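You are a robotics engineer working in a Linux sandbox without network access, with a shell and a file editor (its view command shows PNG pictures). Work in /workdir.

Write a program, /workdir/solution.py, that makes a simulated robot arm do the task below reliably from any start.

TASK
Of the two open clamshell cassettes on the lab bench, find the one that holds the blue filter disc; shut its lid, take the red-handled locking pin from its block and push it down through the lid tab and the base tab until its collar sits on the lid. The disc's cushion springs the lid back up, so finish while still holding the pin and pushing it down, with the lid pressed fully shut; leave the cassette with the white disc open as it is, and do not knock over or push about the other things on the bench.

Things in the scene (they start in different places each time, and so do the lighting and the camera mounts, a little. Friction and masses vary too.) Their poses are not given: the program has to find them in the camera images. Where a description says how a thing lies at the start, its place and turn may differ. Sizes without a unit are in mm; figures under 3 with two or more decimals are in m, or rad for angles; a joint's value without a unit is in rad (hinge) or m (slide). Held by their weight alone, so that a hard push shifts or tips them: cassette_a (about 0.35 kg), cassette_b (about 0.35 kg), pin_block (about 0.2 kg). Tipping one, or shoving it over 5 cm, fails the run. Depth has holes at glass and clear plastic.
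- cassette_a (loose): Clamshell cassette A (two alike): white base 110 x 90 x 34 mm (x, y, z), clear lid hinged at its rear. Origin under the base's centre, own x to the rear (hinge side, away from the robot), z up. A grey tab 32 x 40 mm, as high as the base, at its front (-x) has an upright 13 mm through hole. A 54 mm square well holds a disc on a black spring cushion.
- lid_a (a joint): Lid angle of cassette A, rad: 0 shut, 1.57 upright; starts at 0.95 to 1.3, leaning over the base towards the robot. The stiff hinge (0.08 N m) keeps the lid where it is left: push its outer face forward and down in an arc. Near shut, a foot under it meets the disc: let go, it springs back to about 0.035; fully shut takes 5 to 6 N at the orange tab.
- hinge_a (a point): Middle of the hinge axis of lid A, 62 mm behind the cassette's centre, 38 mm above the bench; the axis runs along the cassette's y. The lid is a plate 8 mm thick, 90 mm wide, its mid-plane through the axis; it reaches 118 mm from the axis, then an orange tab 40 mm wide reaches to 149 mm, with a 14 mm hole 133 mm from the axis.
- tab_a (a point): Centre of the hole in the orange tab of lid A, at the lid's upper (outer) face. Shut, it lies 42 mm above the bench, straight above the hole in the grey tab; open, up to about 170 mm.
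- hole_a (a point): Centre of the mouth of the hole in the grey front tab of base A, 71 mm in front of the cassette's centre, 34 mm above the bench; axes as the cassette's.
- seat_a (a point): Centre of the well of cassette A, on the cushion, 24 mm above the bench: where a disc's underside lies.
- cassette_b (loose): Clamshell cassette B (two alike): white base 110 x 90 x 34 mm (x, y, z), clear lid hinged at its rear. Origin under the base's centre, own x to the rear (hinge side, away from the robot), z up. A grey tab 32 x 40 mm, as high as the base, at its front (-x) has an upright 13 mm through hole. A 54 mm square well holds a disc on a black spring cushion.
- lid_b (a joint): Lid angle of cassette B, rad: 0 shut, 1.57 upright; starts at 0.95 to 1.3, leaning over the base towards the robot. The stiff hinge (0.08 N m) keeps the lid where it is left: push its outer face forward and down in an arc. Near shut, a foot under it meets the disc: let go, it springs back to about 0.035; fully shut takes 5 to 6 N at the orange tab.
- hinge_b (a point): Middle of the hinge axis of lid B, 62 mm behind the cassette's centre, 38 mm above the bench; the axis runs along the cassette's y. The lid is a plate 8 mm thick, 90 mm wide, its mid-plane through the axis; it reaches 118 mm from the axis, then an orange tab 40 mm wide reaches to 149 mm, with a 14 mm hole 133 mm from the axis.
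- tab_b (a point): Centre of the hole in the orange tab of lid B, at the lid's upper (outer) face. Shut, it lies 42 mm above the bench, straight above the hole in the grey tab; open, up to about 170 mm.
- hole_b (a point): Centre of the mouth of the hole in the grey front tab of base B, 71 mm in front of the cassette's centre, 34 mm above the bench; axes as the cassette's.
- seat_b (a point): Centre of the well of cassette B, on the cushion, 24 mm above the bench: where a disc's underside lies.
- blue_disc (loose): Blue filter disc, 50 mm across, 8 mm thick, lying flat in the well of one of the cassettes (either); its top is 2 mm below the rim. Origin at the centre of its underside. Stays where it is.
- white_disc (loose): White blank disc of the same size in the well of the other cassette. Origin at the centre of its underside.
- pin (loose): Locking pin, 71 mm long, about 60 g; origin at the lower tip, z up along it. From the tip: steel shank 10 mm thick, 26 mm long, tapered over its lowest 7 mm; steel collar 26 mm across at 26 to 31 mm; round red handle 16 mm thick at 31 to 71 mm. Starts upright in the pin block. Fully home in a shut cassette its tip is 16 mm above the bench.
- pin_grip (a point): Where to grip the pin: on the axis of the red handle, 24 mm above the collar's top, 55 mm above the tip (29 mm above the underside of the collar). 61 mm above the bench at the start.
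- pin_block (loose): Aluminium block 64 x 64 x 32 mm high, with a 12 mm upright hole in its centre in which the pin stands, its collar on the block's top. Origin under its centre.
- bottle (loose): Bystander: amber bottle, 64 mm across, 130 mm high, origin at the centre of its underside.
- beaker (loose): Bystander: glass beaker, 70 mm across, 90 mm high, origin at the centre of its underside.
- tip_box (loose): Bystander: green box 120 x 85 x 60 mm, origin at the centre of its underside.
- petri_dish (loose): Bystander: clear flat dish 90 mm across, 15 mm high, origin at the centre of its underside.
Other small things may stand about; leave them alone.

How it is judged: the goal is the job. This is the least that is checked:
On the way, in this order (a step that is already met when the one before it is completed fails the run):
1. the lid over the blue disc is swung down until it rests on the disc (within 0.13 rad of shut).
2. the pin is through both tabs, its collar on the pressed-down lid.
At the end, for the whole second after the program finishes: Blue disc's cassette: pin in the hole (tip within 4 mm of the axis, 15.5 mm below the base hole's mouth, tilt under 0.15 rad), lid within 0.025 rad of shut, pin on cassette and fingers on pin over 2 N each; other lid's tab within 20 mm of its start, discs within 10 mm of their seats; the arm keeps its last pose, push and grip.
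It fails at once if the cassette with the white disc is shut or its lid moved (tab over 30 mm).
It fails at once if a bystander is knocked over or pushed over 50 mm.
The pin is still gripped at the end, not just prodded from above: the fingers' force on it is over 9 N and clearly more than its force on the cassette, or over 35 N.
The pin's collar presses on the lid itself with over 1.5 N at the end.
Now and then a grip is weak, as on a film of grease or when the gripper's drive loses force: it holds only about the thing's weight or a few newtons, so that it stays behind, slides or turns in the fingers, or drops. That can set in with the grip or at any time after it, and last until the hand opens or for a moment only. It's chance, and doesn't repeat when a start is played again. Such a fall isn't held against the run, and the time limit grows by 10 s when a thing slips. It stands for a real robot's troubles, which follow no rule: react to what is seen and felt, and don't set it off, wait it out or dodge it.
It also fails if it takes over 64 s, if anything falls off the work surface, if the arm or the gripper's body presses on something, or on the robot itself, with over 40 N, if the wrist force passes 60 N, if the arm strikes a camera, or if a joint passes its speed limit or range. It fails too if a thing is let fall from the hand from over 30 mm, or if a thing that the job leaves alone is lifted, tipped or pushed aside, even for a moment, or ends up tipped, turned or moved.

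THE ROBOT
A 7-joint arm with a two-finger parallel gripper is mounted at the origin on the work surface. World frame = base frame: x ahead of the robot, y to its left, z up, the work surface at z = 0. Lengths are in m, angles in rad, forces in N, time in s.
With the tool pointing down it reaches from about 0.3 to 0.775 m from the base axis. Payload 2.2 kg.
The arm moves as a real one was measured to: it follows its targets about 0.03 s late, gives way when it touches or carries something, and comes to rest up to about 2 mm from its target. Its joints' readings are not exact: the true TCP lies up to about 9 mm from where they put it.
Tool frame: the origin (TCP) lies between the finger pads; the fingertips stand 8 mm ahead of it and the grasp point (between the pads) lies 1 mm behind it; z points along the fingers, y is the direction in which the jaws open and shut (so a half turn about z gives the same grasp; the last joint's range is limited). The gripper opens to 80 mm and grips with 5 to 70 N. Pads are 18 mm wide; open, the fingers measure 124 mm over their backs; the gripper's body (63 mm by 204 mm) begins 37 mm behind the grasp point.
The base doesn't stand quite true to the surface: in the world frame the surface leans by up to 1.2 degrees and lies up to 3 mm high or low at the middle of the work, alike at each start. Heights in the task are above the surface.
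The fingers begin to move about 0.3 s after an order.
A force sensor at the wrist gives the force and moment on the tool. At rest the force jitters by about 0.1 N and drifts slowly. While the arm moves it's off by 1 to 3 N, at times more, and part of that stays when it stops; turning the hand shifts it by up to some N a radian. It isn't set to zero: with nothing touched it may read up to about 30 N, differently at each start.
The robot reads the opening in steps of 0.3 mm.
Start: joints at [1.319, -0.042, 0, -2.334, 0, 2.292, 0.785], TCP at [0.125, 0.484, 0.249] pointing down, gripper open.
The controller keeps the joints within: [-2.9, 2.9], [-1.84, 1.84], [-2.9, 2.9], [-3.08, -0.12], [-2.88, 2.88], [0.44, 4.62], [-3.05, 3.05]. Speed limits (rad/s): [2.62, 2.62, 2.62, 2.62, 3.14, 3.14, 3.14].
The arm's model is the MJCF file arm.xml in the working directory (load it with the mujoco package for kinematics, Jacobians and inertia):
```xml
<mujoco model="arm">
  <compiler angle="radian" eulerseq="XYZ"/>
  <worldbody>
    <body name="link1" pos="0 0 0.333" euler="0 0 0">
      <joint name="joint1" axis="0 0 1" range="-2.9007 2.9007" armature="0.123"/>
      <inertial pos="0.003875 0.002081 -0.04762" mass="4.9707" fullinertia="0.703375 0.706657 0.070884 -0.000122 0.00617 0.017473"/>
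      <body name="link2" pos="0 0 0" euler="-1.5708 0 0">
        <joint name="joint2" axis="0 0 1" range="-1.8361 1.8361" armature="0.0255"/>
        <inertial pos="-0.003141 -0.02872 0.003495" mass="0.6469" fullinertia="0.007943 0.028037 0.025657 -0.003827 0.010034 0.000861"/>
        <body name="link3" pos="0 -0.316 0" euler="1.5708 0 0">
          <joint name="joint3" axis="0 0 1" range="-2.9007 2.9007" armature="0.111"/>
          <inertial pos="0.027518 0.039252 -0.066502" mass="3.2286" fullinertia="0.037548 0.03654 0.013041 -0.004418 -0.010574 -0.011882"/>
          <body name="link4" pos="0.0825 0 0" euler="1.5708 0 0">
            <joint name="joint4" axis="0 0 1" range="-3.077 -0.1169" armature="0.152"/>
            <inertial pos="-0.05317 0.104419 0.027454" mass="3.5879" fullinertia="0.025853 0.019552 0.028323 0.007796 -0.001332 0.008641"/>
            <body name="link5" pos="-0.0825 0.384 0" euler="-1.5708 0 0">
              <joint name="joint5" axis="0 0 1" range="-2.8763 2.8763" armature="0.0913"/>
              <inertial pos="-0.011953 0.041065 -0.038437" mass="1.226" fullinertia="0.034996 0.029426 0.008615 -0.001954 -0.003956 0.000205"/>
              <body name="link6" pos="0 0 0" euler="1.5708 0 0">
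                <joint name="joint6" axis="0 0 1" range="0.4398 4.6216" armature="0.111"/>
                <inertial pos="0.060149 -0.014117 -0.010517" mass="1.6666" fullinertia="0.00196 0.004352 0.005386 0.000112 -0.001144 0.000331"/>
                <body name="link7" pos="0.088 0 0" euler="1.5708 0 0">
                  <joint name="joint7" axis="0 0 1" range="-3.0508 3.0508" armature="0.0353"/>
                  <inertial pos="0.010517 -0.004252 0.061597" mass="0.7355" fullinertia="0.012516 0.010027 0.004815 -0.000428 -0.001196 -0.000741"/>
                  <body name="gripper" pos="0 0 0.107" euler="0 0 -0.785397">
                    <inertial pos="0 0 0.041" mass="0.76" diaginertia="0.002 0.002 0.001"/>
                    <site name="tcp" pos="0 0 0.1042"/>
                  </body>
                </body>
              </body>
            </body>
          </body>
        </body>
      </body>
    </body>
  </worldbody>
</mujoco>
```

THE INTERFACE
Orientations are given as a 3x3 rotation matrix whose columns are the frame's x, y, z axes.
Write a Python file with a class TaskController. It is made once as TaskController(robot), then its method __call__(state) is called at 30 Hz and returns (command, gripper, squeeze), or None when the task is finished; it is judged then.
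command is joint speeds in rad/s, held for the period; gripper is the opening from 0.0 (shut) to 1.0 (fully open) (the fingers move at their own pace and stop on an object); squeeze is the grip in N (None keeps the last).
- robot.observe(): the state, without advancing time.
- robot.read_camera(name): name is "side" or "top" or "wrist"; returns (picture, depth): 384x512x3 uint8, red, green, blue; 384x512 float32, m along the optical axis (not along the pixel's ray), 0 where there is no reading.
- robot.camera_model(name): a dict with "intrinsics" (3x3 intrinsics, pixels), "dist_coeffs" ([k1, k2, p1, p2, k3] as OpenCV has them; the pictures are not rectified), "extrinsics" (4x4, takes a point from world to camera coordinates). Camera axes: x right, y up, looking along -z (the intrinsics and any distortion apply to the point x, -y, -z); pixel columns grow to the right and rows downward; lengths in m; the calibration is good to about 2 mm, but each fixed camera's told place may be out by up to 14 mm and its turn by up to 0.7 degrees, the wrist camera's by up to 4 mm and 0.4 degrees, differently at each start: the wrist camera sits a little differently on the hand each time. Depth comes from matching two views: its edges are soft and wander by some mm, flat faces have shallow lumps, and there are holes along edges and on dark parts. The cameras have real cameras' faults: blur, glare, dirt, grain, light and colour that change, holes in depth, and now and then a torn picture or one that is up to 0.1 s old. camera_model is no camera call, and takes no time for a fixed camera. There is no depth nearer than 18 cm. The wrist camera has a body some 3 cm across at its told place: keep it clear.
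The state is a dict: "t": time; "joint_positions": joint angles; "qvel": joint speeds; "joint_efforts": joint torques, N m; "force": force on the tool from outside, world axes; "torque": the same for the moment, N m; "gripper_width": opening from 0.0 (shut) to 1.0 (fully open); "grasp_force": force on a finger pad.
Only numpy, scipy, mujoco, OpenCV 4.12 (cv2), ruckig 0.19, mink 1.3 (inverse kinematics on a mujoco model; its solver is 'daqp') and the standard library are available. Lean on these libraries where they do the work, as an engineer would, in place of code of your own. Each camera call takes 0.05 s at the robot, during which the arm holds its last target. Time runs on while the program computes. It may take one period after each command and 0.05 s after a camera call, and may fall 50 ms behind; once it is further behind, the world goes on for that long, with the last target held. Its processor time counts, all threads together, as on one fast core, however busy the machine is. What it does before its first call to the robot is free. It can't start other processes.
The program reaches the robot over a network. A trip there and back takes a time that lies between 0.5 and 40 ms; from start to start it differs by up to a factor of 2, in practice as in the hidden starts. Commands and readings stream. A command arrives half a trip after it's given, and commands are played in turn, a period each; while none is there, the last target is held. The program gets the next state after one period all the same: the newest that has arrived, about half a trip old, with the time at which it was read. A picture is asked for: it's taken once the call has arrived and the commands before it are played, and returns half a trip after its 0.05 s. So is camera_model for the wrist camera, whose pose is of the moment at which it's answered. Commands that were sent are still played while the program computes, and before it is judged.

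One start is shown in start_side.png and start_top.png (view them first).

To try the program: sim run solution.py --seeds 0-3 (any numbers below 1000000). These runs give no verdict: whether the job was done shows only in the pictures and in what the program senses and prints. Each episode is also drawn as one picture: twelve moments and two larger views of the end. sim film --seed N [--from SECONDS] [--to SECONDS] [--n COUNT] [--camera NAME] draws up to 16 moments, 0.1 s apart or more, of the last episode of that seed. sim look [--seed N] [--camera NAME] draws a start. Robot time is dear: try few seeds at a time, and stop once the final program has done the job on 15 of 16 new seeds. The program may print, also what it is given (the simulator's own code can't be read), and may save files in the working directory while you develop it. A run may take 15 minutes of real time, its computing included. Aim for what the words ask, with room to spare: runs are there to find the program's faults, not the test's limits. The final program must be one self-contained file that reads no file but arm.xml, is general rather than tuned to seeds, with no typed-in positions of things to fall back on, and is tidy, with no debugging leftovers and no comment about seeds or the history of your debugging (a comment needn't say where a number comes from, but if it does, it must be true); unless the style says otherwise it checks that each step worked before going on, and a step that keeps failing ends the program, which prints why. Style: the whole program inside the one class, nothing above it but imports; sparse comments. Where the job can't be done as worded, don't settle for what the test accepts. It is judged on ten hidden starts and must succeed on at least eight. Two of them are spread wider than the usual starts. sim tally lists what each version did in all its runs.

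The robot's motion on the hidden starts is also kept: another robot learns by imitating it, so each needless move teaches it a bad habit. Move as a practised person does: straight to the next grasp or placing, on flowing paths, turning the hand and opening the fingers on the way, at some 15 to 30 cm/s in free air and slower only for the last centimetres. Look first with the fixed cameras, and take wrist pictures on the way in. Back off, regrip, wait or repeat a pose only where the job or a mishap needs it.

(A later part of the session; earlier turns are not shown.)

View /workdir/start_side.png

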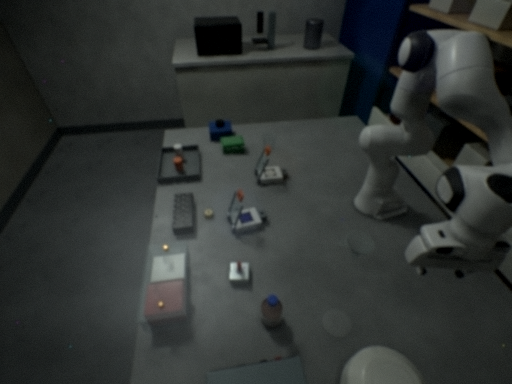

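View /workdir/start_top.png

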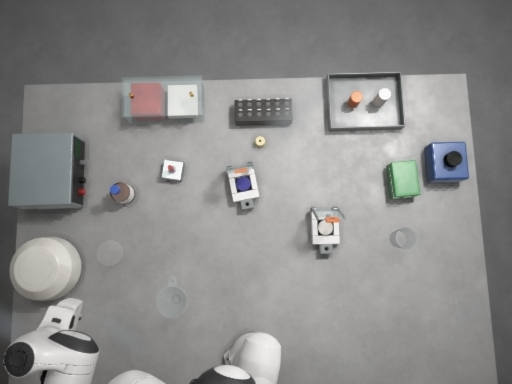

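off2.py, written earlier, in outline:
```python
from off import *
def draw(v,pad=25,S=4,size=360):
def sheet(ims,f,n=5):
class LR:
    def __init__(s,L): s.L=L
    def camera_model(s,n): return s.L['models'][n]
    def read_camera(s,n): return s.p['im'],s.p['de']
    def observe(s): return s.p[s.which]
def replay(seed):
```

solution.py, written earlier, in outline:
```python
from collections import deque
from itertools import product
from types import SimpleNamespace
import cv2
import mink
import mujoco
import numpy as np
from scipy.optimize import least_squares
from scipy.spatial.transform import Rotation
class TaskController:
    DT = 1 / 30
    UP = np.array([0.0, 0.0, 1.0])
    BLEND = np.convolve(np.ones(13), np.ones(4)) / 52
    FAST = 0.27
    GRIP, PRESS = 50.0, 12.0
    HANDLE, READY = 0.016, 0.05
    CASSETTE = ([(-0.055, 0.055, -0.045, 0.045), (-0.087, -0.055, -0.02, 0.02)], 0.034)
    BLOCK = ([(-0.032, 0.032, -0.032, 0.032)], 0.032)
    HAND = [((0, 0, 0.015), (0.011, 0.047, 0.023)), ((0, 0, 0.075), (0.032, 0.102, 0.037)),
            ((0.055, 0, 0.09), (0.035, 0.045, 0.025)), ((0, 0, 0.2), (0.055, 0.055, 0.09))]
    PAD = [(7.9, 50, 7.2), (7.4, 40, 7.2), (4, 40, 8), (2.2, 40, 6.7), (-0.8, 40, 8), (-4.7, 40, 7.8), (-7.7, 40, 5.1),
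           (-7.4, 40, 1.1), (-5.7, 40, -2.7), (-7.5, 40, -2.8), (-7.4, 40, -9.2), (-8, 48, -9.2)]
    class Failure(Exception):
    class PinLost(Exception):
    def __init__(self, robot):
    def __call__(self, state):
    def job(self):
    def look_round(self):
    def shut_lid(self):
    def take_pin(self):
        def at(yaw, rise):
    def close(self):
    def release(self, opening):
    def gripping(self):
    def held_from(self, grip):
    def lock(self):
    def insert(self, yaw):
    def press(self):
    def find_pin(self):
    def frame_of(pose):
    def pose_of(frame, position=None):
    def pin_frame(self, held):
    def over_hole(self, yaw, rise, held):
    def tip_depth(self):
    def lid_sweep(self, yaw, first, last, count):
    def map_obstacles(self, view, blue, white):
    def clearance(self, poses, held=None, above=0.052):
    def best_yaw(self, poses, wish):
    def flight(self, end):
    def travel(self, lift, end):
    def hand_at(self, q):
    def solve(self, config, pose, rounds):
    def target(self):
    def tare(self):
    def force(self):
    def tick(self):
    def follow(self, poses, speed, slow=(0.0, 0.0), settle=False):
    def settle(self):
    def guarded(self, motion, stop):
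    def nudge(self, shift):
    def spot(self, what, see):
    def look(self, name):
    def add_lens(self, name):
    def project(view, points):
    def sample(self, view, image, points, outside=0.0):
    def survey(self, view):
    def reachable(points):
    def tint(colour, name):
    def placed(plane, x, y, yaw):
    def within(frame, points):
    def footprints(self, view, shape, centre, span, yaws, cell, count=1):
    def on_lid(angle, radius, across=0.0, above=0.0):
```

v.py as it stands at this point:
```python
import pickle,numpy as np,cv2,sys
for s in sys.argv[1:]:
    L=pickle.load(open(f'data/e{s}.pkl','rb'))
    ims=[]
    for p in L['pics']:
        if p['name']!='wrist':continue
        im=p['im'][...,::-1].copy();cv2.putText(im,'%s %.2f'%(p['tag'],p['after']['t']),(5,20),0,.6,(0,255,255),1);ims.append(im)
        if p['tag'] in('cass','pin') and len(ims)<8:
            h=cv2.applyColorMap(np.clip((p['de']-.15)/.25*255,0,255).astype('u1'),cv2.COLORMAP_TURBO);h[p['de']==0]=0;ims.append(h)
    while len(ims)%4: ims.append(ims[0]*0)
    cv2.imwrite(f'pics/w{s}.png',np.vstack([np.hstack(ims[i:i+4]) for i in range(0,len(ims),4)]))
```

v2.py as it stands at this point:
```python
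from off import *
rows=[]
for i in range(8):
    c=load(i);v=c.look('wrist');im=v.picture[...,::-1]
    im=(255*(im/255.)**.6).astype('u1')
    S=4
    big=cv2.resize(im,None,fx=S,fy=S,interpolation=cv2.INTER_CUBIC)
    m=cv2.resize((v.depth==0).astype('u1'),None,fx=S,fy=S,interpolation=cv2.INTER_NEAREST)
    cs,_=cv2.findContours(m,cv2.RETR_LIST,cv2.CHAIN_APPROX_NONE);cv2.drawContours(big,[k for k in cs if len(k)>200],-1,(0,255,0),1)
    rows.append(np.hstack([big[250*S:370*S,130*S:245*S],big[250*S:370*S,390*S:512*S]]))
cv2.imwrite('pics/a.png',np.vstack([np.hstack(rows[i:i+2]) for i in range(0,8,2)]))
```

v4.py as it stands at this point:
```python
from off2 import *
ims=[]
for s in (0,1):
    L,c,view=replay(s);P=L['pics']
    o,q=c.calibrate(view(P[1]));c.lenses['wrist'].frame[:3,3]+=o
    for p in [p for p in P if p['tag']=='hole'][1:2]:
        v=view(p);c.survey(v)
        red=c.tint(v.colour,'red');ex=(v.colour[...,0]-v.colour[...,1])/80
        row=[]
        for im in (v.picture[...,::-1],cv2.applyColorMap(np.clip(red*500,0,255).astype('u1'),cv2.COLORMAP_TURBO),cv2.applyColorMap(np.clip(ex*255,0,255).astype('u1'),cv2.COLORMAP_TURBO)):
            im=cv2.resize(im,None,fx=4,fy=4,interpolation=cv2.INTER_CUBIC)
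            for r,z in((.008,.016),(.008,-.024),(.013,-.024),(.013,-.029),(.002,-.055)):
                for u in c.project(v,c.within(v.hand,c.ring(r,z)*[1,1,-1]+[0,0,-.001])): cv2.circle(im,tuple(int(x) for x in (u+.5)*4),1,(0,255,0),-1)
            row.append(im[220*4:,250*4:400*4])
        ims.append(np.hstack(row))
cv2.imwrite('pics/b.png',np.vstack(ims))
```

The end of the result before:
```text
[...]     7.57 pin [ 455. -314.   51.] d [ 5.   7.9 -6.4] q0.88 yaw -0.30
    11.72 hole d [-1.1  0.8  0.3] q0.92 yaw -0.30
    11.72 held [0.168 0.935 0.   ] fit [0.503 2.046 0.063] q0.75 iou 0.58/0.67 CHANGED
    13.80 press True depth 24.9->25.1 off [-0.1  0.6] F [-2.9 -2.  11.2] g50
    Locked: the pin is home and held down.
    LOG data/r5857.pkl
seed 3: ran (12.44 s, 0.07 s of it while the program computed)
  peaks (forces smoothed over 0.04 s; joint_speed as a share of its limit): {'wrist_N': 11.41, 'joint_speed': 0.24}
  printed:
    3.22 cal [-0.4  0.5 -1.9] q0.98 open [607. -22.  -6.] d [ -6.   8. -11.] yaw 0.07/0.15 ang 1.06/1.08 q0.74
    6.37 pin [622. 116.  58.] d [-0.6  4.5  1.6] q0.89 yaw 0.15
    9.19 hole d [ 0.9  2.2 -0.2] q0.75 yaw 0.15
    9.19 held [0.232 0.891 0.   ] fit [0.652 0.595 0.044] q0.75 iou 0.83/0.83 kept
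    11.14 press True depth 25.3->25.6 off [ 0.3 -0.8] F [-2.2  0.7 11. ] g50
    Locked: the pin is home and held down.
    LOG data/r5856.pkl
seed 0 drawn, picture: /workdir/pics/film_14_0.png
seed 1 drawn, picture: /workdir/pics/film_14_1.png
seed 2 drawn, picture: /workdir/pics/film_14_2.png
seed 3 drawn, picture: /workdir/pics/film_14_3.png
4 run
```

View /workdir/pics/film_14_2.png

```bash
cd /workdir; cat > plot.py <<'E'
import pickle,sys,numpy as np,cv2
from types import SimpleNamespace as NS
from solution import TaskController as TC
from off2 import draw,sheet
c=TC(None);rows=[];ims=[]
for s in sys.argv[1:]:
    L=pickle.load(open(f'data/e{s}.pkl','rb'));T=L['ticks']
    t=np.array([k['st']['t'] for k in T]);P=np.array([c.hand_at(k['st']['joint_positions'])[:3,3] for k in T]);F=np.array([k['st']['force'] for k in T]);F-=F[0]
    v=np.linalg.norm(np.gradient(P,t,axis=0),axis=1);im=np.full((330,1900,3),255,'u1');sx=1200/max(t[-1],16)
    def line(x,y,col): cv2.polylines(im,[np.int32(np.c_[x,y])],False,col,1,cv2.LINE_AA)
    for y in (0,.1,.2,.3): line([0,1200],[310-y*1000]*2,(220,220,220))
    for x in range(int(t[-1])+1): line([x*sx]*2,[305,315],(0,0,0))
    line(t*sx,310-v*1000,(0,0,0));line(t*sx,310-P[:,2]*1000,(255,0,0));line(t*sx,310-np.linalg.norm(F,axis=1)*10,(0,0,255));line(t*sx,310-np.array([k['st']['gripper_width'] for k in T])*80,(0,160,0))
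    for p in L['pics']: cv2.circle(im,(int(p['before']['t']*sx),10),3,(255,0,255),-1)
    line(1550-P[:,1]*600,450-P[:,0]*600,(0,0,0))
    for o in L['obst']: cv2.circle(im,(int(1550-o[1]*600),int(450-o[0]*600)),2,(0,int(max(0,255-o[2]*1800)),255),-1)
    cv2.putText(im,s,(5,30),0,.7,(0,0,0));rows.append(im)
    print(s,'cpu',sorted([(round(k['cpu']*1e3),round(k['st']['t'],1)) for k in T])[-6:])
    for p in L['pics']:
        if p['before']['t']>1:
            for f,r in p.get('fits',[]): ims.append(draw(NS(found=f,picture=p['im']),size=240))
cv2.imwrite('pics/a.png',np.vstack(rows));sheet(ims,'pics/b.png',8)
E
python plot.py 0 1 2 3
```

View /workdir/pics/a.png

View /workdir/pics/b.png

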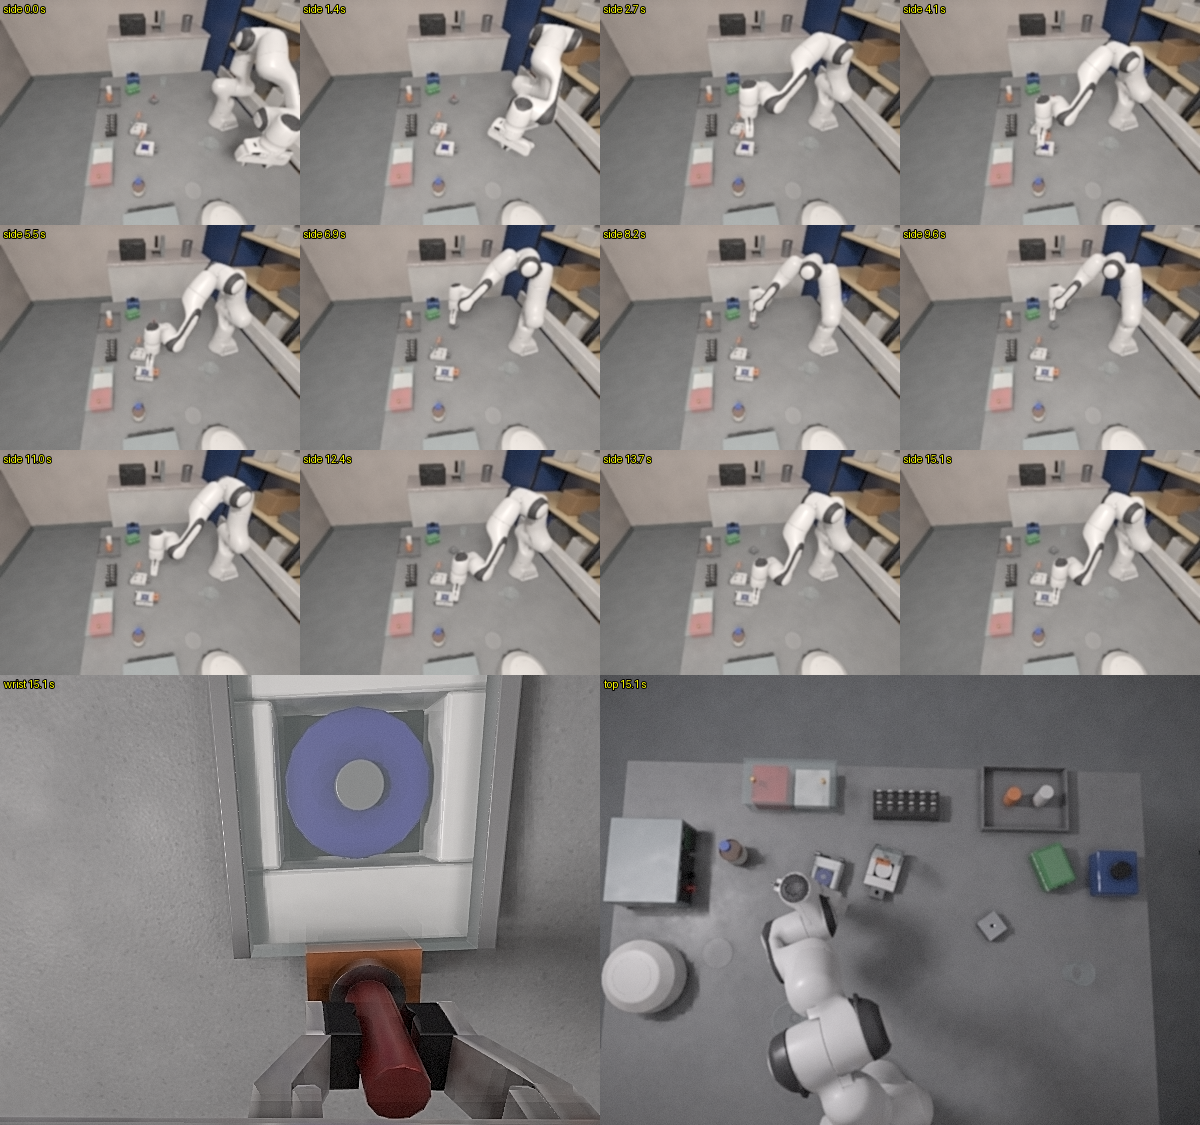

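```text
0 cpu [(2, 10.6), (3, 5.1), (22, 6.6), (44, 9.6), (45, 3.2), (214, 0.0)]
1 cpu [(11, 5.3), (12, 9.7), (31, 8.1), (40, 12.5), (51, 3.4), (221, 0.0)]
2 cpu [(2, 11.9), (5, 4.9), (30, 7.6), (41, 3.0), (113, 11.7), (226, 0.0)]
3 cpu [(4, 5.0), (4, 7.9), (27, 6.4), (41, 3.2), (48, 9.2), (226, 0.0)]
```

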